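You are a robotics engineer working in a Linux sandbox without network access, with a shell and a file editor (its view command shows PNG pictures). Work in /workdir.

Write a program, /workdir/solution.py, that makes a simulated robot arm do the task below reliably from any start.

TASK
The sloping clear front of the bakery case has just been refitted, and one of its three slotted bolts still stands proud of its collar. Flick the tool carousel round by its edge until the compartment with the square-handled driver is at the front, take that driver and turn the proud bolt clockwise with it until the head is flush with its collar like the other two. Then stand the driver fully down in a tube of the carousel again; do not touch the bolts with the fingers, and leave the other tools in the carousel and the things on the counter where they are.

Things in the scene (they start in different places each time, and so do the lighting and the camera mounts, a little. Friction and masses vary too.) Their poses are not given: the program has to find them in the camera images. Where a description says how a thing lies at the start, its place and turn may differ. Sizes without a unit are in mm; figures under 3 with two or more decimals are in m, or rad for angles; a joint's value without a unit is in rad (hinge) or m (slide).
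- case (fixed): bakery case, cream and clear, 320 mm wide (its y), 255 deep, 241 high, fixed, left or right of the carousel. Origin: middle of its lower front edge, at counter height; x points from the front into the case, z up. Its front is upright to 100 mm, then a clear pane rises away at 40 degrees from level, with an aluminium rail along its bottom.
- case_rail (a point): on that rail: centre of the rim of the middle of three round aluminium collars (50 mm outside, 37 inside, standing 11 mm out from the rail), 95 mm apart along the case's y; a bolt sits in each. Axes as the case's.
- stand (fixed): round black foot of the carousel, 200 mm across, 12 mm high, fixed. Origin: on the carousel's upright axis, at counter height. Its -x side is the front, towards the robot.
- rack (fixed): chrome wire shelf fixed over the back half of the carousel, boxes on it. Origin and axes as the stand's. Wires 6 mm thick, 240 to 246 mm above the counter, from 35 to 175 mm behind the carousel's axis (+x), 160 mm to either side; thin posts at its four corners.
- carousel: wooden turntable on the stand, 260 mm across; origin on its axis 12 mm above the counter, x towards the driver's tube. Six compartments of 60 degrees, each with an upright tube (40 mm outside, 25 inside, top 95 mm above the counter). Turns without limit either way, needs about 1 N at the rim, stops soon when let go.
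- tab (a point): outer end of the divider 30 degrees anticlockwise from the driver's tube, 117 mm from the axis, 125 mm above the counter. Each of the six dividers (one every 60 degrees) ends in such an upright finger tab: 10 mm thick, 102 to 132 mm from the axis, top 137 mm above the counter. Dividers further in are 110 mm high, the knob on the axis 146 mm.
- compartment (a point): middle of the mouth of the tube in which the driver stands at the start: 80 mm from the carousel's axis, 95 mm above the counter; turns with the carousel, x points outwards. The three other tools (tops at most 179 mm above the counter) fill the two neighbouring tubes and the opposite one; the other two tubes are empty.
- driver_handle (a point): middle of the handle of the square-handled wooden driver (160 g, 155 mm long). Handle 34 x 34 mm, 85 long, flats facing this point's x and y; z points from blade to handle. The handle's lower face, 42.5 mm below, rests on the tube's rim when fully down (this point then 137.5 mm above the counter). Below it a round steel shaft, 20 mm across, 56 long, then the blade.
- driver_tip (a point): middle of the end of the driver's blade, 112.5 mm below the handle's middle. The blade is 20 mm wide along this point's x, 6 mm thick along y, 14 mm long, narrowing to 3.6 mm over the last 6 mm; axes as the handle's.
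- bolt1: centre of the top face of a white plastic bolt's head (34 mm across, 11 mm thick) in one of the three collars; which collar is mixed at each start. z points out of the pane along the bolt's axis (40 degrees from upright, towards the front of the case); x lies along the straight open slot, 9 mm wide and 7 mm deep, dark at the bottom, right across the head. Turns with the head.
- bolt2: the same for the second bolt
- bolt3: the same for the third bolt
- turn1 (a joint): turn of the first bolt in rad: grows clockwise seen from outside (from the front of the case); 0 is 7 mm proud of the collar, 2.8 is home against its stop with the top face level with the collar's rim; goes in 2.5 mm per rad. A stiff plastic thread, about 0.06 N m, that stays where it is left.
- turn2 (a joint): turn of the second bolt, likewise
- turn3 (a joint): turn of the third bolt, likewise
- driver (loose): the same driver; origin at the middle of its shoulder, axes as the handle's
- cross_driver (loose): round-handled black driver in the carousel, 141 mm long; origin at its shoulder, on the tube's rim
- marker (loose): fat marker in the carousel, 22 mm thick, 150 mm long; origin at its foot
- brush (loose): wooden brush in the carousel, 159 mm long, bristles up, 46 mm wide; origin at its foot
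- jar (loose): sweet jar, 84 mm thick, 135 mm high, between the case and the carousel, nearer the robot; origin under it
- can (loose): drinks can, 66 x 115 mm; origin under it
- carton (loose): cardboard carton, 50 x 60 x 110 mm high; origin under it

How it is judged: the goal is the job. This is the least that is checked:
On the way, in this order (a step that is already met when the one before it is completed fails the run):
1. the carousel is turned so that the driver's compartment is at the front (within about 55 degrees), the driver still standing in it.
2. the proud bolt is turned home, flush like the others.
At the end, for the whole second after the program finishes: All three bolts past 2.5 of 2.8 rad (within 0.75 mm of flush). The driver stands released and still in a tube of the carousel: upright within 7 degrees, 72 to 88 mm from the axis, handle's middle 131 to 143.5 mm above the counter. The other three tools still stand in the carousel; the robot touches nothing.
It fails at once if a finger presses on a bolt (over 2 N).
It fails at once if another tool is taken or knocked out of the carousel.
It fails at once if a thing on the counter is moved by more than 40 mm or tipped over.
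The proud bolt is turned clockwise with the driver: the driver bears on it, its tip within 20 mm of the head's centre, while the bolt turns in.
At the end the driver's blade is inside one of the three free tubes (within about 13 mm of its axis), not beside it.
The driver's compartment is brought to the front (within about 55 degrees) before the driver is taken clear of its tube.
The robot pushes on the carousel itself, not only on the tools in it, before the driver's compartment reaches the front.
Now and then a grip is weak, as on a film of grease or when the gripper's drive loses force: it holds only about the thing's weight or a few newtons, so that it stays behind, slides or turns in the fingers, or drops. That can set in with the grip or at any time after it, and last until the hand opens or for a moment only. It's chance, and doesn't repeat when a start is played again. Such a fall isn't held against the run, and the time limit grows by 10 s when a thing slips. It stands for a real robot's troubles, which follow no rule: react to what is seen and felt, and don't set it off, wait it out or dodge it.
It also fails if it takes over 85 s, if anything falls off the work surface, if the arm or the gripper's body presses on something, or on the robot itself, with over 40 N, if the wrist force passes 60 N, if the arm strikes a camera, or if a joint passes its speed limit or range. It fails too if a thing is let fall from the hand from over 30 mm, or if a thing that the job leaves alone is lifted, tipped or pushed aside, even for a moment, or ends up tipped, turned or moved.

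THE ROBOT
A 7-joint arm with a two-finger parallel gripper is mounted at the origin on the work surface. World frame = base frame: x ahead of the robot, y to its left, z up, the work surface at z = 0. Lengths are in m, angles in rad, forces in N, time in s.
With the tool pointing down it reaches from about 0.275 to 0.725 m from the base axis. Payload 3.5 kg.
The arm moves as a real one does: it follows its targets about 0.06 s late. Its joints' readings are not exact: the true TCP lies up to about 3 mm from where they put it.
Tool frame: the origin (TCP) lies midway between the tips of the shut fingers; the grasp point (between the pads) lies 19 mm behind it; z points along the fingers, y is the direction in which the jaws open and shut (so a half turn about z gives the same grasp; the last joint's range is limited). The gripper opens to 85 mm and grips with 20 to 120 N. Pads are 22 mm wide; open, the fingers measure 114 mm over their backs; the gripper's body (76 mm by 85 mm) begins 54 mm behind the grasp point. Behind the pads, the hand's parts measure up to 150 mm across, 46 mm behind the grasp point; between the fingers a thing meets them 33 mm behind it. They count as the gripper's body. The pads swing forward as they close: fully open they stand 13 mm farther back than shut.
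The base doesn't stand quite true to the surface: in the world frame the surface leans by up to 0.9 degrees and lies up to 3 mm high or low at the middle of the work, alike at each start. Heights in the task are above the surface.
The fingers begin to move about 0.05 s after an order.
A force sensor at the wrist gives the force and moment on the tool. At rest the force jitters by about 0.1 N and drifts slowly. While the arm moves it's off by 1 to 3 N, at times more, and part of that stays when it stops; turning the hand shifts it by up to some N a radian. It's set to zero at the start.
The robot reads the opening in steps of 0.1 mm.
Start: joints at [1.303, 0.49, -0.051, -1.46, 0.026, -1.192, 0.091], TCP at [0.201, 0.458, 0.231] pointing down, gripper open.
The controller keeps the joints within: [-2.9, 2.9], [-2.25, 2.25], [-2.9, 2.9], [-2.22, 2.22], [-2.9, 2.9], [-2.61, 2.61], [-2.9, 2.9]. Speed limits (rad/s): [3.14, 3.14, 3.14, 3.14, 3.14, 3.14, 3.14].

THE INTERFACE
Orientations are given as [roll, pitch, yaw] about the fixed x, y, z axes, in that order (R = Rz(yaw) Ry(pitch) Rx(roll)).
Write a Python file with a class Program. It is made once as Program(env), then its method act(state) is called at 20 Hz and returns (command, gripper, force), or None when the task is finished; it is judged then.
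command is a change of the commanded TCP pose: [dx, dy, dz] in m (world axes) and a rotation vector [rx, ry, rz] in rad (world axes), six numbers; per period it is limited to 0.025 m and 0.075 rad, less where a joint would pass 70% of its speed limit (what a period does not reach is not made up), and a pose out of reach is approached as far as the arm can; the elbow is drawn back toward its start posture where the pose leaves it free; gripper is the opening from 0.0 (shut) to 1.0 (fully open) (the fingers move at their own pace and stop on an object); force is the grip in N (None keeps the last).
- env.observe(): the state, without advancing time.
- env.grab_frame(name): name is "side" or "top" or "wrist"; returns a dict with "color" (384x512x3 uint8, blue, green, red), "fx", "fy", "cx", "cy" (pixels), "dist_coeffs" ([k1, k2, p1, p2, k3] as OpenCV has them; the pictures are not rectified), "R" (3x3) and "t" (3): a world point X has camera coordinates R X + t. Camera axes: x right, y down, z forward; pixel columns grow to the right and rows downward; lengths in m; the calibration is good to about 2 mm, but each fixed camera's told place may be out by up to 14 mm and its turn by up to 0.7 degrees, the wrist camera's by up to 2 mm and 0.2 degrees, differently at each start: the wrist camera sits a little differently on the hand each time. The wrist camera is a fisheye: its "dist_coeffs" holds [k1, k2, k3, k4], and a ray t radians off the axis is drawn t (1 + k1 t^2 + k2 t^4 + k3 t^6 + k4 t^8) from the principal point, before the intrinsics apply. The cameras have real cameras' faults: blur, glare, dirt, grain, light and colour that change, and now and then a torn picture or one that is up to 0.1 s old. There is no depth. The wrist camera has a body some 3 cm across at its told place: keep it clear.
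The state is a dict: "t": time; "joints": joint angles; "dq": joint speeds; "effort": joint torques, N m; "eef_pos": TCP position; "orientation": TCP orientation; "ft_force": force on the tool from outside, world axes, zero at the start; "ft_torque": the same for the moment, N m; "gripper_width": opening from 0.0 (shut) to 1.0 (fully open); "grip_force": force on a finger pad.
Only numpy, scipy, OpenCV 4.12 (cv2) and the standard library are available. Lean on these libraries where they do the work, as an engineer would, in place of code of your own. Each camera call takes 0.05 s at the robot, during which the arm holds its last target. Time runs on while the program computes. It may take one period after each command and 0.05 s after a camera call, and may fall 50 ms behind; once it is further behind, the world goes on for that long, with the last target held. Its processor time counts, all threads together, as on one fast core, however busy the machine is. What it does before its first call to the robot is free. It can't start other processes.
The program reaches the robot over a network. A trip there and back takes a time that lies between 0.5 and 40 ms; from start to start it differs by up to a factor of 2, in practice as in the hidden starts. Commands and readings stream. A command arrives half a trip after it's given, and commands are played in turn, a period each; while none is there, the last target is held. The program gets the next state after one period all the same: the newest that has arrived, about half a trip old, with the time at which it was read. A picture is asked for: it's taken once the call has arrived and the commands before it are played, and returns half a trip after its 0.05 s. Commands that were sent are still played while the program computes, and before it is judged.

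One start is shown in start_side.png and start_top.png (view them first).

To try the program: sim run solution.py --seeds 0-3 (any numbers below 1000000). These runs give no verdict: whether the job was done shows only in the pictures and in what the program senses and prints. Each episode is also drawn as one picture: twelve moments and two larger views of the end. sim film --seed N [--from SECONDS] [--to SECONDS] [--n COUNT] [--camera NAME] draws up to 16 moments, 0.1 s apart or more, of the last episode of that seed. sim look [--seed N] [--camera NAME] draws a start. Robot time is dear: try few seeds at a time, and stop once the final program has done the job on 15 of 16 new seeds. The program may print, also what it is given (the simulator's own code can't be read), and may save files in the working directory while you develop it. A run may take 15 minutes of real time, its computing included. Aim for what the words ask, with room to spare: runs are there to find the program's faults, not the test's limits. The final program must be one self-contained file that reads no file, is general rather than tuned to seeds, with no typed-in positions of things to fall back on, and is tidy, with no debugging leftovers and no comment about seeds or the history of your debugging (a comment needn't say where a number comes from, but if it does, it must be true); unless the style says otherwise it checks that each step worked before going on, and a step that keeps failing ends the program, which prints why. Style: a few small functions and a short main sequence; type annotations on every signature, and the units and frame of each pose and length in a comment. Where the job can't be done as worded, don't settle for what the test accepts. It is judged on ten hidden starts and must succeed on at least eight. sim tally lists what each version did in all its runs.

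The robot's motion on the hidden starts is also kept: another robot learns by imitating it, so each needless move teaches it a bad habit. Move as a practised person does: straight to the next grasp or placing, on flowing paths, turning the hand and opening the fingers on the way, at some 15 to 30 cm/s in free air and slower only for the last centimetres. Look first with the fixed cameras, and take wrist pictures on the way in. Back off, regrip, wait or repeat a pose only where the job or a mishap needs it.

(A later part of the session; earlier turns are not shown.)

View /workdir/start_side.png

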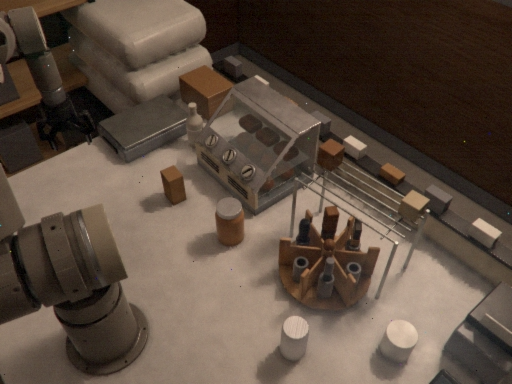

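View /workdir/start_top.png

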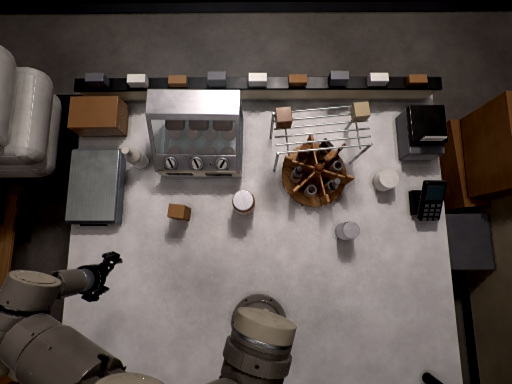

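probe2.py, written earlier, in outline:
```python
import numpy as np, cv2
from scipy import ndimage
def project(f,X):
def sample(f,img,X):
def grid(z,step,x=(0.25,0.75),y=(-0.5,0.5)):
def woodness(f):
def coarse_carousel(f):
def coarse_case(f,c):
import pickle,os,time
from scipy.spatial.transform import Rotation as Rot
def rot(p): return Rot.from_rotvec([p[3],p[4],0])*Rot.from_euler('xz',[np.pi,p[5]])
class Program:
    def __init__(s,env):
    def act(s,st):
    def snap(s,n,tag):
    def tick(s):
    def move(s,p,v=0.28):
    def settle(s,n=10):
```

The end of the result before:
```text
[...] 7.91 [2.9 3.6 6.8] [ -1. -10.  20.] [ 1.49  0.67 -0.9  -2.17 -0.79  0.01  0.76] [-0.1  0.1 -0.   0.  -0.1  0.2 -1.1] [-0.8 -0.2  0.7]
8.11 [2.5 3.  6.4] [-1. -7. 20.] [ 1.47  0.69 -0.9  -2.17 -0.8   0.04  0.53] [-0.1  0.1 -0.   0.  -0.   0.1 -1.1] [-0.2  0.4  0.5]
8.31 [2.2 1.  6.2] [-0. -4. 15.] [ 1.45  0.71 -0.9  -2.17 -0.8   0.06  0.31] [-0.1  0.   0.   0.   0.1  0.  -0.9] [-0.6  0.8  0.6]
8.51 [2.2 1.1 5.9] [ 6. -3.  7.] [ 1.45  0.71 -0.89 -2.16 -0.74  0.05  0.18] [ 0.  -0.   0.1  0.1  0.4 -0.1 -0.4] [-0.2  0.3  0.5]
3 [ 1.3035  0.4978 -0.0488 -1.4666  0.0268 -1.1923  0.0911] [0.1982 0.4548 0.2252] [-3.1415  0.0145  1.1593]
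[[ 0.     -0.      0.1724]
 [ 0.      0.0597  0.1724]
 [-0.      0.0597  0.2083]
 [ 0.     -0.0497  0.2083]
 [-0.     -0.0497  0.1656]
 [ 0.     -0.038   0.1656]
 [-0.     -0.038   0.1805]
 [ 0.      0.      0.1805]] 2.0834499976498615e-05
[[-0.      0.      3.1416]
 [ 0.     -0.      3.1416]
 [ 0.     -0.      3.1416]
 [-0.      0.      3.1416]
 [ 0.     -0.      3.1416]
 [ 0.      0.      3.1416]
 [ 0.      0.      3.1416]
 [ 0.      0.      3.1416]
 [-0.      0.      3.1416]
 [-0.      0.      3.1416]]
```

```bash
cd /workdir; cat > arm.py <<'E'
import numpy as np
from scipy.spatial.transform import Rotation as Rot
OFF=np.array([[0,0,.3448],[0,0,0],[0,.1194,.4166],[0,0,0],[0,-.0994,.3312],[0,0,0],[0,-.076,0]])
SG=[1,1,1,-1,1,-1,1]
Q0=np.array([1.303,0.49,-0.051,-1.46,0.026,-1.192,0.091]); LIM=np.array([2.9,2.25,2.9,2.22,2.9,2.61,2.9])
def rz(a): c,s=np.cos(a),np.sin(a); return np.array([[c,-s,0],[s,c,0],[0,0,1]])
def ry(a): c,s=np.cos(a),np.sin(a); return np.array([[c,0,s],[0,1,0],[-s,0,c]])
def fk(q):
    R=np.eye(3);x=np.zeros(3);A=[];P=[]
    for j in range(7):
        x=x+R@OFF[j]; A.append(SG[j]*R[:,2-j%2]);P.append(x); R=R@(ry if j%2 else rz)(SG[j]*q[j])
    x=x+R[:,2]*.361; A=np.array(A)
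    return x,R@rz(np.pi),np.vstack([np.cross(A,x-np.array(P)).T,A.T])
def step(q,d,k=0.03,lam=1e-3,w=1):
    x,R,J=fk(q); xt=x+d[:3]; Rt=Rot.from_rotvec(d[3:]).as_matrix()@R; p=q.copy()
    for it in range(4):
        x,R,J=fk(p); e=np.r_[xt-x,Rot.from_matrix(Rt@R.T).as_rotvec()]; free=np.ones(7,bool); dq=np.zeros(7)
        for _ in range(3):
            Jf=J*free; fix=np.where(free,0,dq); Jp=Jf.T@np.linalg.inv(Jf@Jf.T+lam**2*np.eye(6))
            dq=fix+Jp@(e-J@fix)+((np.eye(7)-Jp@Jf)@((Q0-p)*w*free*k) if it==0 else 0)
            bad=np.abs(p+dq)>LIM+1e-9
            if not bad.any(): break
            dq=np.clip(p+dq,-LIM,LIM)-p; free&=~bad
        p=p+dq
    s=min(1,0.11/max(1e-9,np.abs(p-q).max()))
    return q+(p-q)*s,s
E
cat > t4.py <<'E'
import pickle
from arm import *
from probe2 import rot
np.set_printoptions(precision=2,suppress=True,linewidth=200)
L=[pickle.load(open(f'data/q{k}.pkl','rb'))[0] for k in range(4)]
for kk in (0.0,0.01,0.02,0.03,0.05,0.1):
  for w in (1,np.array([0,0,1,0,0,0,0]),np.array([1,1,1,1,1,1,0])):
    res=[]
    for log in L:
        q=Q0.copy(); E=[]; prev=log[0][1]
        for i,(st,c,g) in enumerate(log[:-2]):
            q,s=step(q,np.r_[c[:3]-prev[:3],(rot(c)*rot(prev).inv()).as_rotvec()],kk,w=w); prev=c
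            E.append(q-log[i+2][0]['joints'])
        res.append([np.abs(E[:70]).max(),np.abs(E).max()])
    print(kk,w,np.ravel(res))
for log in L: print(log[-1][0]['joints'],log[-1][0]['eef_pos'])
E
python3 t4.py
```

```text
0.0 1 [0.16 0.16 0.23 0.38 0.14 1.19 0.14 1.08]
0.0 [0 0 1 0 0 0 0] [0.16 0.16 0.23 0.38 0.14 1.19 0.14 1.08]
0.0 [1 1 1 1 1 1 0] [0.16 0.16 0.23 0.38 0.14 1.19 0.14 1.08]
0.01 1 [0.15 0.16 0.23 0.39 0.11 0.98 0.11 0.91]
0.01 [0 0 1 0 0 0 0] [0.08 0.08 0.11 0.12 0.07 0.45 0.08 0.69]
0.01 [1 1 1 1 1 1 0] [0.14 0.27 0.16 0.21 0.15 1.19 0.15 1.05]
0.02 1 [0.15 0.2  0.23 0.39 0.09 0.93 0.09 0.86]
0.02 [0 0 1 0 0 0 0] [0.02 0.03 0.04 0.08 0.04 0.41 0.03 0.36]
0.02 [1 1 1 1 1 1 0] [0.13 0.38 0.11 0.13 0.15 1.17 0.15 1.02]
0.03 1 [0.15 0.23 0.24 0.4  0.07 0.95 0.07 0.86]
0.03 [0 0 1 0 0 0 0] [0.05 0.07 0.07 0.31 0.06 0.44 0.05 1.44]
0.03 [1 1 1 1 1 1 0] [0.13 0.44 0.09 0.09 0.15 1.14 0.15 1.  ]
0.05 1 [0.15 0.25 0.24 0.4  0.06 1.02 0.05 0.9 ]
0.05 [0 0 1 0 0 0 0] [0.13 0.14 0.17 0.23 0.12 0.55 0.11 1.43]
0.05 [1 1 1 1 1 1 0] [0.13 0.51 0.07 0.08 0.15 1.1  0.15 0.96]
0.1 1 [0.15 0.26 0.24 0.42 0.04 1.14 0.04 0.96]
0.1 [0 0 1 0 0 0 0] [0.23 0.23 0.3  0.5  0.24 0.54 0.21 1.42]
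0.1 [1 1 1 1 1 1 0] [0.13 0.56 0.06 0.08 0.15 1.03 0.14 0.9 ]
[-0.88  0.32  0.1  -1.83  0.81 -0.58 -2.7 ] [ 0.48 -0.32  0.23]
[ 0.6   0.22 -0.74 -2.22  0.67 -0.1  -2.03] [ 0.4  -0.12  0.22]
[ 1.45  0.7  -0.88 -2.15 -0.69  0.04  0.14] [0.48 0.21 0.23]
[ 1.33  0.69 -0.85 -2.13 -0.62  0.02  0.04] [0.5  0.17 0.23]
```

```bash
cd /workdir; cat > t5.py <<'E'
import pickle
from arm import *
from probe2 import rot
np.set_printoptions(precision=2,suppress=True,linewidth=200)
W=np.array([0,0,1,0,0,0,0])
L=[pickle.load(open(f'data/q{k}.pkl','rb'))[0] for k in range(4)]
for log in L[1:]:
        q=Q0.copy(); prev=log[0][1]
        for i,(st,c,g) in enumerate(log[:-2]):
            q,s=step(q,np.r_[c[:3]-prev[:3],(rot(c)*rot(prev).inv()).as_rotvec()],0.02,w=W); prev=c
            if i>len(log)-75 and i%4==0: print(i,round(s,2),q,log[i+2][0]['joints'],(fk(q)[0]-c[:3])*1000,(log[i+2][0]['eef_pos']-c[:3])*1000)
        print()
E
python3 t5.py
```

```text
56 1 [ 1.04  0.34 -0.34 -1.62  0.07 -1.15  0.7 ] [ 1.02  0.33 -0.3  -1.61  0.06 -1.17  0.71] [2.46 3.48 6.17] [ 2.32 12.23  8.65]
60 1 [ 1.08  0.25 -0.42 -1.78 -0.01 -1.03  0.7 ] [ 1.06  0.24 -0.38 -1.77 -0.01 -1.04  0.71] [2.46 3.48 6.17] [1.21 9.92 7.98]
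64 1 [ 1.12  0.16 -0.49 -1.92 -0.11 -0.9   0.72] [ 1.1   0.15 -0.46 -1.91 -0.1  -0.92  0.72] [2.46 3.48 6.17] [1.46 9.95 8.13]
68 1 [ 1.14  0.06 -0.57 -2.07 -0.24 -0.77  0.76] [ 1.13  0.06 -0.55 -2.05 -0.22 -0.79  0.76] [2.46 3.48 6.17] [1.56 9.79 8.05]
72 1 [ 1.13 -0.04 -0.63 -2.2  -0.4  -0.65  0.81] [ 1.15 -0.03 -0.64 -2.18 -0.38 -0.67  0.81] [2.46 3.48 6.17] [1.54 9.86 7.8 ]
76 0.54 [ 1.5   0.06 -1.01 -2.22 -0.36 -0.54  0.81] [ 1.46 -0.   -0.97 -2.22 -0.41 -0.57  0.85] [-5.87 31.01 -2.16] [-4.72 31.73  0.98]
80 0.86 [ 1.38  0.18 -1.13 -2.22 -0.03 -0.36  0.37] [ 1.44  0.17 -1.15 -2.22 -0.09 -0.38  0.46] [-7.24 40.59 -2.58] [-6.54 45.94 -0.39]
84 0.68 [ 0.99  0.11 -0.98 -2.22  0.13 -0.28 -0.01] [ 1.06  0.11 -1.02 -2.22  0.09 -0.28  0.06] [-8.14 48.   -2.9 ] [-8.39 49.49 -0.49]
88 1 [ 0.62  0.04 -0.75 -2.22  0.22 -0.29 -0.25] [ 0.66  0.03 -0.77 -2.22  0.18 -0.29 -0.2 ] [-9.1  53.79 -3.49] [-8.39 55.75 -0.71]
92 1 [ 0.61  0.04 -0.74 -2.22  0.22 -0.29 -0.25] [ 0.63  0.04 -0.75 -2.22  0.2  -0.29 -0.23] [-9.1  53.79 -3.49] [-8.5  54.05 -1.99]
96 1 [ 0.63  0.05 -0.76 -2.22  0.22 -0.29 -0.3 ] [ 0.64  0.04 -0.76 -2.22  0.21 -0.29 -0.27] [-9.1  53.79 -3.49] [-7.84 55.02 -1.56]
100 1 [ 0.69  0.1  -0.8  -2.22  0.25 -0.25 -0.5 ] [ 0.69  0.09 -0.8  -2.22  0.23 -0.25 -0.46] [-9.1  53.79 -3.49] [-7.56 54.65 -0.88]
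104 1 [ 0.72  0.14 -0.82 -2.22  0.31 -0.22 -0.76] [ 0.72  0.14 -0.82 -2.22  0.28 -0.22 -0.71] [-9.1  53.79 -3.49] [-6.9  54.97 -0.72]
108 1 [ 0.72  0.18 -0.83 -2.22  0.39 -0.18 -1.05] [ 0.73  0.18 -0.82 -2.22  0.35 -0.18 -1.  ] [-9.1  53.79 -3.49] [-6.35 55.15 -0.48]
112 1 [ 0.71  0.21 -0.82 -2.22  0.48 -0.15 -1.37] [ 0.72  0.21 -0.82 -2.22  0.44 -0.15 -1.31] [-9.1  53.79 -3.49] [-6.42 54.74 -0.24]
116 1 [ 0.67  0.23 -0.79 -2.22  0.59 -0.12 -1.72] [ 0.68  0.22 -0.79 -2.22  0.55 -0.12 -1.65] [-9.1  53.79 -3.49] [-6.34 54.92 -0.36]
120 1 [ 0.61  0.22 -0.75 -2.22  0.69 -0.1  -2.02] [ 0.62  0.22 -0.75 -2.22  0.65 -0.1  -1.96] [-9.1  53.79 -3.49] [-6.28 54.85 -1.38]
124 1 [ 0.6   0.22 -0.74 -2.22  0.71 -0.1  -2.06] [ 0.6   0.22 -0.74 -2.22  0.67 -0.1  -2.03] [-9.1  53.79 -3.49] [-6.5  54.29 -1.72]

88 1 [-0.13  0.37 -0.35 -1.56  0.17 -1.18 -0.51] [-0.18  0.36 -0.3  -1.56  0.14 -1.19 -0.5 ] [2.55 3.6  6.18] [ 1.03 -4.23  8.77]
92 1 [ 0.02  0.28 -0.36 -1.69  0.17 -1.05 -0.39] [-0.03  0.26 -0.32 -1.69  0.14 -1.06 -0.39] [2.55 3.6  6.18] [ 0.77 -1.97  8.11]
96 1 [ 0.2   0.19 -0.37 -1.82  0.13 -0.92 -0.22] [ 0.14  0.17 -0.32 -1.82  0.11 -0.93 -0.22] [2.55 3.6  6.18] [ 1.07 -1.86  8.52]
100 1 [ 0.39  0.11 -0.36 -1.94  0.04 -0.77  0.02] [ 0.33  0.09 -0.32 -1.95  0.03 -0.79  0.01] [2.55 3.6  6.18] [ 0.77 -3.42  8.95]
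104 1 [ 0.58  0.06 -0.33 -2.07 -0.14 -0.63  0.35] [ 0.52  0.04 -0.29 -2.07 -0.13 -0.64  0.33] [2.55 3.6  6.18] [ 1.31 -3.56  9.35]
108 0.94 [ 0.74  0.04 -0.3  -2.19 -0.41 -0.5   0.78] [ 0.71  0.03 -0.28 -2.19 -0.39 -0.51  0.75] [2.44 2.65 6.22] [ 1.57 -2.34  9.96]
112 1 [ 1.11  0.17 -0.52 -2.22 -0.67 -0.38  1.19] [ 1.09  0.15 -0.52 -2.22 -0.66 -0.38  1.18] [ 1.97 -0.9   6.23] [ 1.99 -4.78 10.62]
116 1 [ 1.38  0.37 -0.74 -2.21 -0.89 -0.23  1.58] [ 1.4   0.37 -0.75 -2.21 -0.84 -0.24  1.54] [ 1.97 -0.9   6.23] [-0.26 -5.76  7.23]
120 1 [ 1.51  0.54 -0.86 -2.19 -0.95 -0.13  1.75] [ 1.54  0.57 -0.87 -2.18 -0.83 -0.12  1.65] [ 1.97 -0.9   6.23] [1.78 0.66 5.78]
124 1 [ 1.52  0.55 -0.86 -2.19 -0.95 -0.12  1.76] [ 1.55  0.59 -0.88 -2.17 -0.76 -0.11  1.61] [ 1.97 -0.9   6.23] [1.52 1.83 5.96]
128 1 [ 1.51  0.55 -0.86 -2.19 -0.97 -0.12  1.75] [ 1.56  0.6  -0.89 -2.16 -0.7  -0.12  1.54] [ 1.97 -0.9   6.23] [1.96 0.99 6.37]
132 1 [ 1.49  0.56 -0.88 -2.2  -1.06 -0.07  1.65] [ 1.55  0.61 -0.89 -2.16 -0.72 -0.09  1.39] [ 1.97 -0.9   6.23] [2.11 3.67 7.63]
136 1 [ 1.48  0.62 -0.94 -2.2  -1.16  0.01  1.51] [ 1.53  0.63 -0.89 -2.16 -0.75 -0.05  1.19] [ 1.97 -0.9   6.23] [2.17 3.36 7.52]
140 1 [ 1.49  0.71 -1.01 -2.2  -1.16  0.13  1.3 ] [ 1.51  0.65 -0.9  -2.17 -0.78 -0.02  0.98] [ 1.97 -0.9   6.23] [2.27 3.48 7.53]
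144 1 [ 1.48  0.77 -1.05 -2.19 -1.13  0.2   1.06] [ 1.49  0.67 -0.9  -2.17 -0.79  0.01  0.76] [ 1.97 -0.9   6.23] [2.32 3.58 7.49]
148 1 [ 1.47  0.82 -1.07 -2.19 -1.11  0.25  0.81] [ 1.47  0.69 -0.9  -2.17 -0.8   0.04  0.53] [ 1.97 -0.9   6.23] [1.99 3.04 7.04]
152 1 [ 1.46  0.86 -1.08 -2.18 -1.09  0.29  0.6 ] [ 1.45  0.71 -0.9  -2.17 -0.8   0.06  0.31] [ 1.97 -0.9   6.23] [1.83 0.98 6.72]
156 1 [ 1.46  0.85 -1.07 -2.18 -1.08  0.29  0.53] [ 1.45  0.71 -0.89 -2.16 -0.74  0.05  0.18] [ 1.97 -0.9   6.23] [2.2  1.08 5.91]

88 1 [-0.26  0.5  -0.29 -1.37  0.16 -1.26 -0.56] [-0.3   0.48 -0.23 -1.38  0.12 -1.26 -0.53] [2.54 3.59 6.18] [ 2.41 -2.33  7.46]
92 1 [-0.13  0.4  -0.32 -1.51  0.18 -1.15 -0.48] [-0.19  0.38 -0.25 -1.52  0.14 -1.15 -0.46] [2.54 3.59 6.18] [ 0.71 -3.33  8.65]
96 1 [ 0.04  0.31 -0.35 -1.65  0.18 -1.   -0.35] [-0.03  0.28 -0.28 -1.67  0.14 -1.01 -0.33] [2.54 3.59 6.18] [ 1.1  -1.74  8.64]
100 1 [ 0.23  0.24 -0.37 -1.79  0.14 -0.85 -0.17] [ 0.15  0.2  -0.3  -1.8   0.1  -0.86 -0.16] [2.54 3.59 6.18] [ 1.24 -1.92  9.01]
104 1 [ 0.45  0.18 -0.4  -1.91  0.03 -0.69  0.08] [ 0.36  0.15 -0.32 -1.93  0.   -0.7   0.09] [2.54 3.59 6.18] [ 1.49 -2.09  9.39]
108 1 [ 0.71  0.17 -0.46 -2.03 -0.15 -0.53  0.43] [ 0.6   0.12 -0.36 -2.05 -0.19 -0.54  0.44] [2.54 3.59 6.18] [ 1.82 -1.97  9.75]
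112 1 [ 1.02  0.25 -0.59 -2.1  -0.37 -0.37  0.84] [ 0.87  0.16 -0.46 -2.14 -0.46 -0.4   0.88] [2.54 3.59 6.18] [ 1.64 -3.55 10.7 ]
116 1 [ 1.31  0.44 -0.78 -2.12 -0.47 -0.22  1.15] [ 1.24  0.37 -0.72 -2.17 -0.68 -0.24  1.31] [2.54 3.59 6.18] [ 1.88 -0.16  6.3 ]
120 1 [ 1.45  0.61 -0.88 -2.1  -0.44 -0.13  1.29] [ 1.42  0.56 -0.85 -2.14 -0.64 -0.13  1.44] [2.54 3.59 6.18] [ 1.62 -2.45  7.21]
124 1 [ 1.47  0.64 -0.89 -2.1  -0.43 -0.12  1.3 ] [ 1.45  0.6  -0.87 -2.13 -0.58 -0.12  1.42] [2.54 3.59 6.18] [1.45 0.6  6.  ]
128 1 [ 1.47  0.64 -0.89 -2.1  -0.44 -0.12  1.3 ] [ 1.45  0.61 -0.88 -2.12 -0.53 -0.12  1.37] [2.54 3.59 6.18] [ 1.82 -0.66  6.33]
132 1 [ 1.45  0.64 -0.88 -2.11 -0.51 -0.1   1.22] [ 1.44  0.62 -0.88 -2.12 -0.53 -0.11  1.25] [2.54 3.59 6.18] [2.62 0.23 8.5 ]
136 1 [ 1.42  0.64 -0.88 -2.13 -0.62 -0.06  1.08] [ 1.42  0.63 -0.87 -2.13 -0.58 -0.08  1.06] [2.54 3.59 6.18] [2.62 0.24 8.47]
140 1 [ 1.39  0.65 -0.88 -2.15 -0.73 -0.02  0.94] [ 1.4   0.64 -0.87 -2.13 -0.63 -0.05  0.87] [2.54 3.59 6.18] [2.77 0.29 8.55]
144 1 [ 1.37  0.67 -0.9  -2.16 -0.83  0.04  0.8 ] [ 1.38  0.66 -0.87 -2.14 -0.67 -0.02  0.66] [2.54 3.59 6.18] [2.84 0.37 8.59]
148 1 [ 1.35  0.71 -0.92 -2.16 -0.91  0.1   0.64] [ 1.36  0.67 -0.87 -2.14 -0.69  0.01  0.45] [2.54 3.59 6.18] [2.89 0.49 8.55]
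152 1 [ 1.34  0.75 -0.96 -2.16 -0.97  0.16  0.48] [ 1.34  0.69 -0.87 -2.14 -0.71  0.04  0.24] [2.54 3.59 6.18] [2.87 0.21 8.36]
156 1 [ 1.33  0.77 -0.97 -2.16 -0.98  0.18  0.4 ] [ 1.33  0.69 -0.86 -2.14 -0.68  0.04  0.1 ] [2.54 3.59 6.18] [ 2.08 -0.69  6.72]
```

```bash
cd /workdir; cat > t6.py <<'E'
from arm import *
from probe2 import rot
import sys
from multiprocessing import Pool
np.set_printoptions(precision=2,suppress=True,linewidth=200)
W=np.array([0,0,1,0,0,0,0])
def go(q,a,b,v=0.25,w=1.2):
    n=int(np.ceil(max(np.linalg.norm((b-a)[:3])/v,np.linalg.norm((b-a)[3:])/w)*20)); extra=0; m=0;e=0
    for i in range(1,n+1):
        c=a+(b-a)*i/n
        for k in range(20):
            x,R,_=fk(q); q2,s=step(q,np.r_[c[:3]-x,(rot(c)*Rot.from_matrix(R).inv()).as_rotvec()],0.02,lam=0.01,w=W); m=max(m,np.abs(q2-q)[:6].max()*20); q=q2
            if s>=1: break
            extra+=1
        e=max(e,np.linalg.norm(fk(q)[0]-c[:3]))
    return q,extra,m,e
def run(a):
    bx,by,side,delta,sp=a
    cy=side*0.2 ; cx=bx-0.03
    p0=np.array([.201,.458,.231,0,0,1.16]); p1=np.array([cx-.08,cy,.15,0,0,0]); p2=p1+[0,0,.155,0,0,0]
    q,*_=go(Q0,p0,p1)
    for i in range(60): q,_=step(q,np.zeros(6),.02,w=W)
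    q,*_=go(q,p1,p2)
    T=np.radians(40-delta); n=np.array([-np.sin(T),0,np.cos(T)]); b=np.array([bx,by,.13])
    h=np.r_[b+.14*n,0,-T,sp]; mid=(p2+h)/2; mid[:3]=b+[-.07,0,.17]; mid[1]=by*.7+cy*.3; mid[4]=-T*.4; mid[5]=sp*.7
    q,e1,m1,_=go(q,p2,mid); q,e2,m2,_=go(q,mid,h,.15,.8); qh=q
    s=np.r_[b+.105*n,h[3:]]; q,e3,m3,x3=go(q,h,s,.04); qs=q
    q,e4,m4,x4=go(q,s,s-[0,0,0,0,0,3.05])
    return f"{a} ex {e1,e2,e3,e4} v {m2:.1f} {m3:.1f} {m4:.1f} err {x3*1e3:.1f} {x4*1e3:.1f} {qs} {q}"
if __name__=='__main__':
  A=[(bx,by,side,d,1.5) for d in (0,10) for bx in (.48,.53,.6) for side,ys in((1,(-.02,-.1,-.2,-.3,-.44)),(-1,(.02,.1,.2,.3,.4))) for by in ys]
  for r in Pool(4).map(run,A): print(r)
E
OMP_NUM_THREADS=1 python3 t6.py
```

```text
(0.48, -0.02, 1, 0, 1.5) ex (0, 12, 0, 0) v 2.2 0.7 0.5 err 0.0 0.0 [ 0.69  0.22 -0.66 -2.22  0.98 -0.09 -2.35] [ 0.78  0.51 -1.08 -2.12  1.6  -0.48  0.07]
(0.48, -0.1, 1, 0, 1.5) ex (0, 9, 0, 0) v 2.2 0.4 0.2 err 0.0 0.0 [-0.14  0.11 -0.3  -2.22  1.1  -0.34 -2.89] [ 0.16  0.29 -0.68 -2.11  1.32 -0.48 -0.03]
(0.48, -0.2, 1, 0, 1.5) ex (0, 7, 4, 0) v 1.6 2.2 0.7 err 18.5 12.1 [-1.    0.03  0.34 -2.22  0.92 -0.5  -2.9 ] [-0.77  0.16  0.   -2.14  1.04 -0.54 -0.05]
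(0.48, -0.3, 1, 0, 1.5) ex (0, 25, 8, 0) v 2.2 2.2 1.7 err 42.2 4.5 [-1.81  0.1   1.12 -2.22  0.83 -0.47 -2.9 ] [-1.26  0.22  0.38 -2.05  0.87 -0.61 -0.02]
(0.48, -0.44, 1, 0, 1.5) ex (0, 4, 0, 0) v 2.2 0.1 0.4 err 0.0 0.0 [-1.52  0.41  0.58 -1.77  0.57 -0.71 -2.9 ] [-1.08  0.56 -0.06 -1.53  0.87 -0.92 -0.08]
(0.48, 0.02, -1, 0, 1.5) ex (0, 13, 0, 0) v 2.2 0.5 0.5 err 0.0 0.0 [ 1.06  0.35 -0.81 -2.22  0.88 -0.02 -2.01] [ 1.01  0.61 -1.16 -2.11  1.65 -0.46  0.23]
(0.48, 0.1, -1, 0, 1.5) ex (0, 13, 0, 0) v 2.2 0.2 0.5 err 0.0 0.0 [ 1.47  0.6  -0.91 -2.22  0.57  0.01 -1.29] [ 1.37  0.84 -1.26 -2.05  1.58 -0.45  0.67]
(0.48, 0.2, -1, 0, 1.5) ex (0, 7, 0, 0) v 2.2 0.2 0.6 err 0.0 0.0 [ 1.69  0.78 -0.92 -2.22 -0.17  0.01 -0.28] [ 1.64  0.96 -1.17 -1.94  1.12 -0.34  1.48]
(0.48, 0.3, -1, 0, 1.5) ex (0, 0, 0, 1) v 1.8 0.3 2.2 err 0.0 0.0 [ 1.37  0.47 -0.43 -2.22 -1.35 -0.4   0.76] [ 1.74  0.84 -0.85 -1.99 -0.18 -0.21  2.9 ]
(0.48, 0.4, -1, 0, 1.5) ex (0, 0, 0, 1) v 0.8 0.1 2.2 err 0.0 0.0 [ 1.07  0.44  0.12 -2.09 -1.23 -0.73  0.68] [ 1.72  0.93 -0.8  -1.71 -0.11 -0.43  2.9 ]
(0.53, -0.02, 1, 0, 1.5) ex (0, 7, 0, 0) v 2.2 0.4 0.5 err 0.0 0.0 [ 0.47  0.23 -0.39 -2.22  0.58 -0.02 -1.96] [ 0.65  0.49 -0.88 -2.02  1.45 -0.39  0.22]
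(0.53, -0.1, 1, 0, 1.5) ex (0, 7, 0, 0) v 1.6 0.3 0.2 err 0.0 0.0 [-0.27  0.14 -0.05 -2.18  0.97 -0.26 -2.7 ] [ 0.11  0.33 -0.55 -2.03  1.25 -0.42  0.11]
(0.53, -0.2, 1, 0, 1.5) ex (0, 6, 0, 0) v 1.3 0.5 0.2 err 0.0 0.0 [-0.89  0.15  0.3  -2.15  0.94 -0.42 -2.9 ] [-0.54  0.27 -0.13 -2.01  1.04 -0.51  0.05]
(0.53, -0.3, 1, 0, 1.5) ex (0, 3, 0, 0) v 2.2 0.1 0.3 err 0.0 0.0 [-1.2   0.25  0.46 -2.01  0.79 -0.52 -2.9 ] [-0.78  0.4  -0.1  -1.81  0.98 -0.68 -0.02]
(0.53, -0.44, 1, 0, 1.5) ex (0, 1, 0, 0) v 2.2 0.1 0.3 err 0.0 0.0 [-1.21  0.51  0.29 -1.59  0.65 -0.75 -2.9 ] [-0.9   0.66 -0.23 -1.4   0.96 -0.95 -0.04]
(0.53, 0.02, -1, 0, 1.5) ex (0, 8, 0, 0) v 2.2 0.3 0.6 err 0.0 0.0 [ 0.84  0.36 -0.6  -2.22  0.41  0.05 -1.57] [ 0.86  0.56 -0.97 -2.01  1.47 -0.36  0.37]
(0.53, 0.1, -1, 0, 1.5) ex (0, 10, 0, 0) v 2.2 0.2 0.6 err 0.0 0.0 [ 1.26  0.59 -0.79 -2.22  0.09  0.1  -0.91] [ 1.21  0.73 -1.05 -1.96  1.35 -0.3   0.82]
(0.53, 0.2, -1, 0, 1.5) ex (0, 6, 0, 0) v 2.2 0.2 0.6 err 0.0 0.0 [ 1.48  0.81 -0.92 -2.2  -0.63  0.15  0.04] [ 1.48  0.85 -0.97 -1.9   0.76 -0.21  1.72]
(0.53, 0.3, -1, 0, 1.5) ex (0, 0, 0, 3) v 1.4 0.2 2.2 err 0.0 0.0 [ 1.    0.4  -0.15 -2.21 -1.48 -0.46  0.73] [ 1.56  0.82 -0.79 -1.94 -0.3  -0.18  2.9 ]
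(0.53, 0.4, -1, 0, 1.5) ex (0, 0, 0, 0) v 0.8 0.1 1.6 err 0.0 0.0 [ 1.11  0.53 -0.06 -1.96 -1.17 -0.62  0.55] [ 1.57  0.91 -0.72 -1.66 -0.22 -0.41  2.9 ]
(0.6, -0.02, 1, 0, 1.5) ex (0, 0, 0, 0) v 1.5 0.1 0.6 err 0.0 0.0 [ 0.35  0.34 -0.28 -2.21 -0.12  0.09 -1.25] [ 0.46  0.47 -0.59 -1.9   1.11 -0.27  0.56]
(0.6, -0.1, 1, 0, 1.5) ex (0, 3, 0, 0) v 1.5 0.1 0.3 err 0.0 0.0 [-0.31  0.21  0.14 -2.12  0.62 -0.15 -2.27] [ 0.13  0.45 -0.52 -1.87  1.19 -0.42  0.27]
(0.6, -0.2, 1, 0, 1.5) ex (0, 4, 0, 0) v 1.3 0.1 0.3 err 0.0 0.0 [-0.58  0.3   0.1  -1.94  0.84 -0.38 -2.7 ] [-0.23  0.49 -0.41 -1.77  1.15 -0.58  0.11]
(0.6, -0.3, 1, 0, 1.5) ex (0, 0, 0, 0) v 0.9 0.1 0.3 err 0.0 0.0 [-0.79  0.42  0.11 -1.76  0.79 -0.55 -2.8 ] [-0.49  0.58 -0.36 -1.59  1.09 -0.74  0.05]
(0.6, -0.44, 1, 0, 1.5) ex (0, 0, 0, 0) v 0.5 0.1 0.3 err 0.0 0.0 [-1.    0.61  0.16 -1.42  0.65 -0.76 -2.79] [-0.76  0.76 -0.29 -1.25  0.99 -0.94  0.09]
(0.6, 0.02, -1, 0, 1.5) ex (0, 1, 0, 0) v 2.2 0.1 0.6 err 0.0 0.0 [ 0.66  0.47 -0.52 -2.2  -0.31  0.17 -0.91] [ 0.65  0.51 -0.64 -1.91  1.03 -0.21  0.78]
(0.6, 0.1, -1, 0, 1.5) ex (0, 3, 0, 0) v 2.2 0.1 0.6 err 0.0 0.0 [ 1.02  0.68 -0.76 -2.17 -0.54  0.23 -0.4 ] [ 0.99  0.64 -0.76 -1.87  0.85 -0.17  1.23]
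(0.6, 0.2, -1, 0, 1.5) ex (0, 3, 0, 0) v 2.2 0.2 0.6 err 0.0 0.0 [ 1.23  0.8  -0.84 -2.07 -0.82  0.16  0.08] [ 1.25  0.82 -0.84 -1.79  0.58 -0.2   1.78]
(0.6, 0.3, -1, 0, 1.5) ex (0, 0, 0, 0) v 1.1 0.2 0.5 err 0.0 0.0 [ 1.18  0.67 -0.53 -1.96 -1.12 -0.19  0.4 ] [ 1.38  0.91 -0.8  -1.68  0.18 -0.27  2.35]
(0.6, 0.4, -1, 0, 1.5) ex (0, 0, 0, 0) v 0.6 0.1 0.4 err 0.0 0.0 [ 1.14  0.68 -0.26 -1.75 -0.96 -0.49  0.28] [ 1.41  0.98 -0.74 -1.48 -0.01 -0.44  2.62]
(0.48, -0.02, 1, 10, 1.5) ex (0, 1, 0, 0) v 2.2 0.2 0.4 err 0.0 0.0 [ 0.6   0.17 -0.46 -2.22 -0.03 -0.26 -1.31] [ 0.85  0.51 -0.99 -1.95  0.93 -0.51  0.84]
(0.48, -0.1, 1, 10, 1.5) ex (0, 1, 0, 0) v 1.1 0.1 0.3 err 0.0 0.0 [ 0.05  0.13 -0.25 -2.13  0.34 -0.39 -1.98] [ 0.42  0.41 -0.81 -1.93  0.88 -0.56  0.6 ]
(0.48, -0.2, 1, 10, 1.5) ex (0, 0, 0, 0) v 0.9 0.1 0.2 err 0.0 0.0 [-0.38  0.22 -0.19 -1.97  0.58 -0.58 -2.48] [-0.06  0.44 -0.66 -1.81  0.91 -0.73  0.31]
(0.48, -0.3, 1, 10, 1.5) ex (0, 0, 0, 0) v 0.7 0.1 0.2 err 0.0 0.0 [-0.69  0.34 -0.11 -1.78  0.62 -0.73 -2.69] [-0.41  0.54 -0.56 -1.63  0.91 -0.89  0.16]
(0.48, -0.44, 1, 10, 1.5) ex (0, 0, 0, 0) v 0.5 0.1 0.2 err 0.0 0.0 [-0.97  0.54  0.   -1.44  0.54 -0.92 -2.75] [-0.74  0.71 -0.44 -1.28  0.86 -1.07  0.12]
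(0.48, 0.02, -1, 10, 1.5) ex (0, 5, 0, 0) v 2.2 0.3 0.5 err 0.0 0.0 [ 0.87  0.24 -0.6  -2.22 -0.13 -0.23 -1.06] [ 1.02  0.59 -1.05 -1.94  0.96 -0.5   0.96]
(0.48, 0.1, -1, 10, 1.5) ex (0, 5, 0, 0) v 2.2 0.2 0.5 err 0.0 0.0 [ 1.15  0.32 -0.64 -2.22 -0.39 -0.23 -0.57] [ 1.29  0.65 -1.04 -1.93  0.78 -0.45  1.4 ]
(0.48, 0.2, -1, 10, 1.5) ex (0, 0, 0, 0) v 1.9 0.2 0.5 err 0.0 0.0 [ 1.06  0.27 -0.31 -2.22 -0.8  -0.39 -0.03] [ 1.44  0.57 -0.78 -1.98  0.04 -0.36  2.34]
(0.48, 0.3, -1, 10, 1.5) ex (0, 0, 0, 0) v 0.8 0.1 1.0 err 0.0 0.0 [ 0.87  0.27  0.11 -2.15 -0.89 -0.6   0.18] [ 1.34  0.5  -0.45 -1.93 -0.46 -0.49  2.9 ]
(0.48, 0.4, -1, 10, 1.5) ex (0, 0, 0, 0) v 0.5 0.1 0.3 err 0.0 0.0 [ 0.98  0.43  0.14 -1.89 -0.81 -0.75  0.19] [ 1.41  0.67 -0.46 -1.63 -0.3  -0.65  2.85]
(0.53, -0.02, 1, 10, 1.5) ex (0, 0, 0, 0) v 1.0 0.1 0.4 err 0.0 0.0 [ 0.3   0.19 -0.2  -2.16 -0.08 -0.28 -1.32] [ 0.69  0.49 -0.79 -1.87  0.75 -0.47  1.  ]
(0.53, -0.1, 1, 10, 1.5) ex (0, 0, 0, 0) v 0.9 0.1 0.2 err 0.0 0.0 [-0.03  0.2  -0.14 -2.05  0.29 -0.39 -1.9 ] [ 0.35  0.48 -0.73 -1.82  0.86 -0.58  0.67]
(0.53, -0.2, 1, 10, 1.5) ex (0, 0, 0, 0) v 0.8 0.1 0.2 err 0.0 0.0 [-0.39  0.27 -0.09 -1.9   0.49 -0.55 -2.34] [-0.05  0.5  -0.61 -1.71  0.88 -0.72  0.41]
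(0.53, -0.3, 1, 10, 1.5) ex (0, 0, 0, 0) v 0.6 0.1 0.2 err 0.0 0.0 [-0.66  0.38 -0.03 -1.71  0.53 -0.7  -2.54] [-0.37  0.59 -0.52 -1.54  0.88 -0.86  0.28]
(0.53, -0.44, 1, 10, 1.5) ex (0, 0, 0, 0) v 0.5 0.1 0.2 err 0.0 0.0 [-0.93  0.58  0.06 -1.37  0.47 -0.9  -2.62] [-0.7   0.75 -0.4  -1.2   0.82 -1.05  0.24]
(0.53, 0.02, -1, 10, 1.5) ex (0, 1, 0, 0) v 2.2 0.1 0.4 err 0.0 0.0 [ 0.42  0.18 -0.2  -2.22 -0.34 -0.24 -0.95] [ 0.82  0.48 -0.76 -1.91  0.58 -0.4   1.27]
(0.53, 0.1, -1, 10, 1.5) ex (0, 1, 0, 0) v 2.2 0.2 0.4 err 0.0 0.0 [ 0.68  0.24 -0.26 -2.22 -0.64 -0.26 -0.47] [ 1.07  0.53 -0.75 -1.92  0.36 -0.36  1.72]
(0.53, 0.2, -1, 10, 1.5) ex (0, 0, 0, 0) v 1.3 0.1 0.4 err 0.0 0.0 [ 0.74  0.26 -0.07 -2.18 -0.84 -0.41 -0.09] [ 1.2   0.53 -0.61 -1.92 -0.12 -0.37  2.37]
(0.53, 0.3, -1, 10, 1.5) ex (0, 0, 0, 0) v 0.8 0.1 0.4 err 0.0 0.0 [ 0.88  0.38 -0.01 -1.99 -0.79 -0.56  0.01] [ 1.31  0.66 -0.59 -1.73 -0.1  -0.5   2.51]
(0.53, 0.4, -1, 10, 1.5) ex (0, 0, 0, 0) v 0.5 0.1 0.3 err 0.0 0.0 [ 0.97  0.51  0.05 -1.75 -0.73 -0.73  0.03] [ 1.35  0.78 -0.55 -1.47 -0.09 -0.66  2.61]
(0.6, -0.02, 1, 10, 1.5) ex (0, 0, 0, 0) v 1.0 0.1 0.3 err 0.0 0.0 [ 0.2   0.31 -0.12 -1.98 -0.03 -0.34 -1.38] [ 0.55  0.61 -0.72 -1.68  0.76 -0.55  1.  ]
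(0.6, -0.1, 1, 10, 1.5) ex (0, 0, 0, 0) v 0.9 0.1 0.3 err 0.0 0.0 [-0.08  0.31 -0.05 -1.91  0.2  -0.41 -1.79] [ 0.29  0.58 -0.66 -1.65  0.82 -0.62  0.77]
(0.6, -0.2, 1, 10, 1.5) ex (0, 0, 0, 0) v 0.7 0.1 0.3 err 0.0 0.0 [-0.38  0.37  0.   -1.77  0.36 -0.54 -2.14] [-0.04  0.6  -0.56 -1.55  0.84 -0.73  0.56]
(0.6, -0.3, 1, 10, 1.5) ex (0, 0, 0, 0) v 0.6 0.1 0.3 err 0.0 0.0 [-0.62  0.46  0.05 -1.59  0.41 -0.68 -2.34] [-0.32  0.67 -0.47 -1.38  0.82 -0.86  0.44]
(0.6, -0.44, 1, 10, 1.5) ex (0, 0, 0, 0) v 0.4 0.1 0.2 err 0.0 0.0 [-0.86  0.65  0.13 -1.24  0.36 -0.9  -2.45] [-0.64  0.82 -0.35 -1.05  0.75 -1.04  0.41]
(0.6, 0.02, -1, 10, 1.5) ex (0, 0, 0, 0) v 1.1 0.1 0.4 err 0.0 0.0 [ 0.29  0.3  -0.11 -2.02 -0.22 -0.31 -1.11] [ 0.66  0.6  -0.7  -1.71  0.66 -0.5   1.19]
(0.6, 0.1, -1, 10, 1.5) ex (0, 0, 0, 0) v 1.2 0.1 0.4 err 0.0 0.0 [ 0.52  0.35 -0.16 -2.02 -0.44 -0.32 -0.73] [ 0.88  0.65 -0.72 -1.69  0.52 -0.47  1.51]
(0.6, 0.2, -1, 10, 1.5) ex (0, 0, 0, 0) v 0.9 0.1 0.4 err 0.0 0.0 [ 0.72  0.42 -0.16 -1.93 -0.58 -0.41 -0.42] [ 1.07  0.73 -0.71 -1.62  0.35 -0.49  1.88]
(0.6, 0.3, -1, 10, 1.5) ex (0, 0, 0, 0) v 0.6 0.1 0.3 err 0.0 0.0 [ 0.84  0.51 -0.1  -1.77 -0.61 -0.56 -0.26] [ 1.17  0.81 -0.67 -1.47  0.21 -0.58  2.17]
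(0.6, 0.4, -1, 10, 1.5) ex (0, 0, 0, 0) v 0.4 0.1 0.3 err 0.0 0.0 [ 0.92  0.63 -0.02 -1.54 -0.61 -0.73 -0.19] [ 1.21  0.9  -0.6  -1.26  0.09 -0.72  2.39]
```

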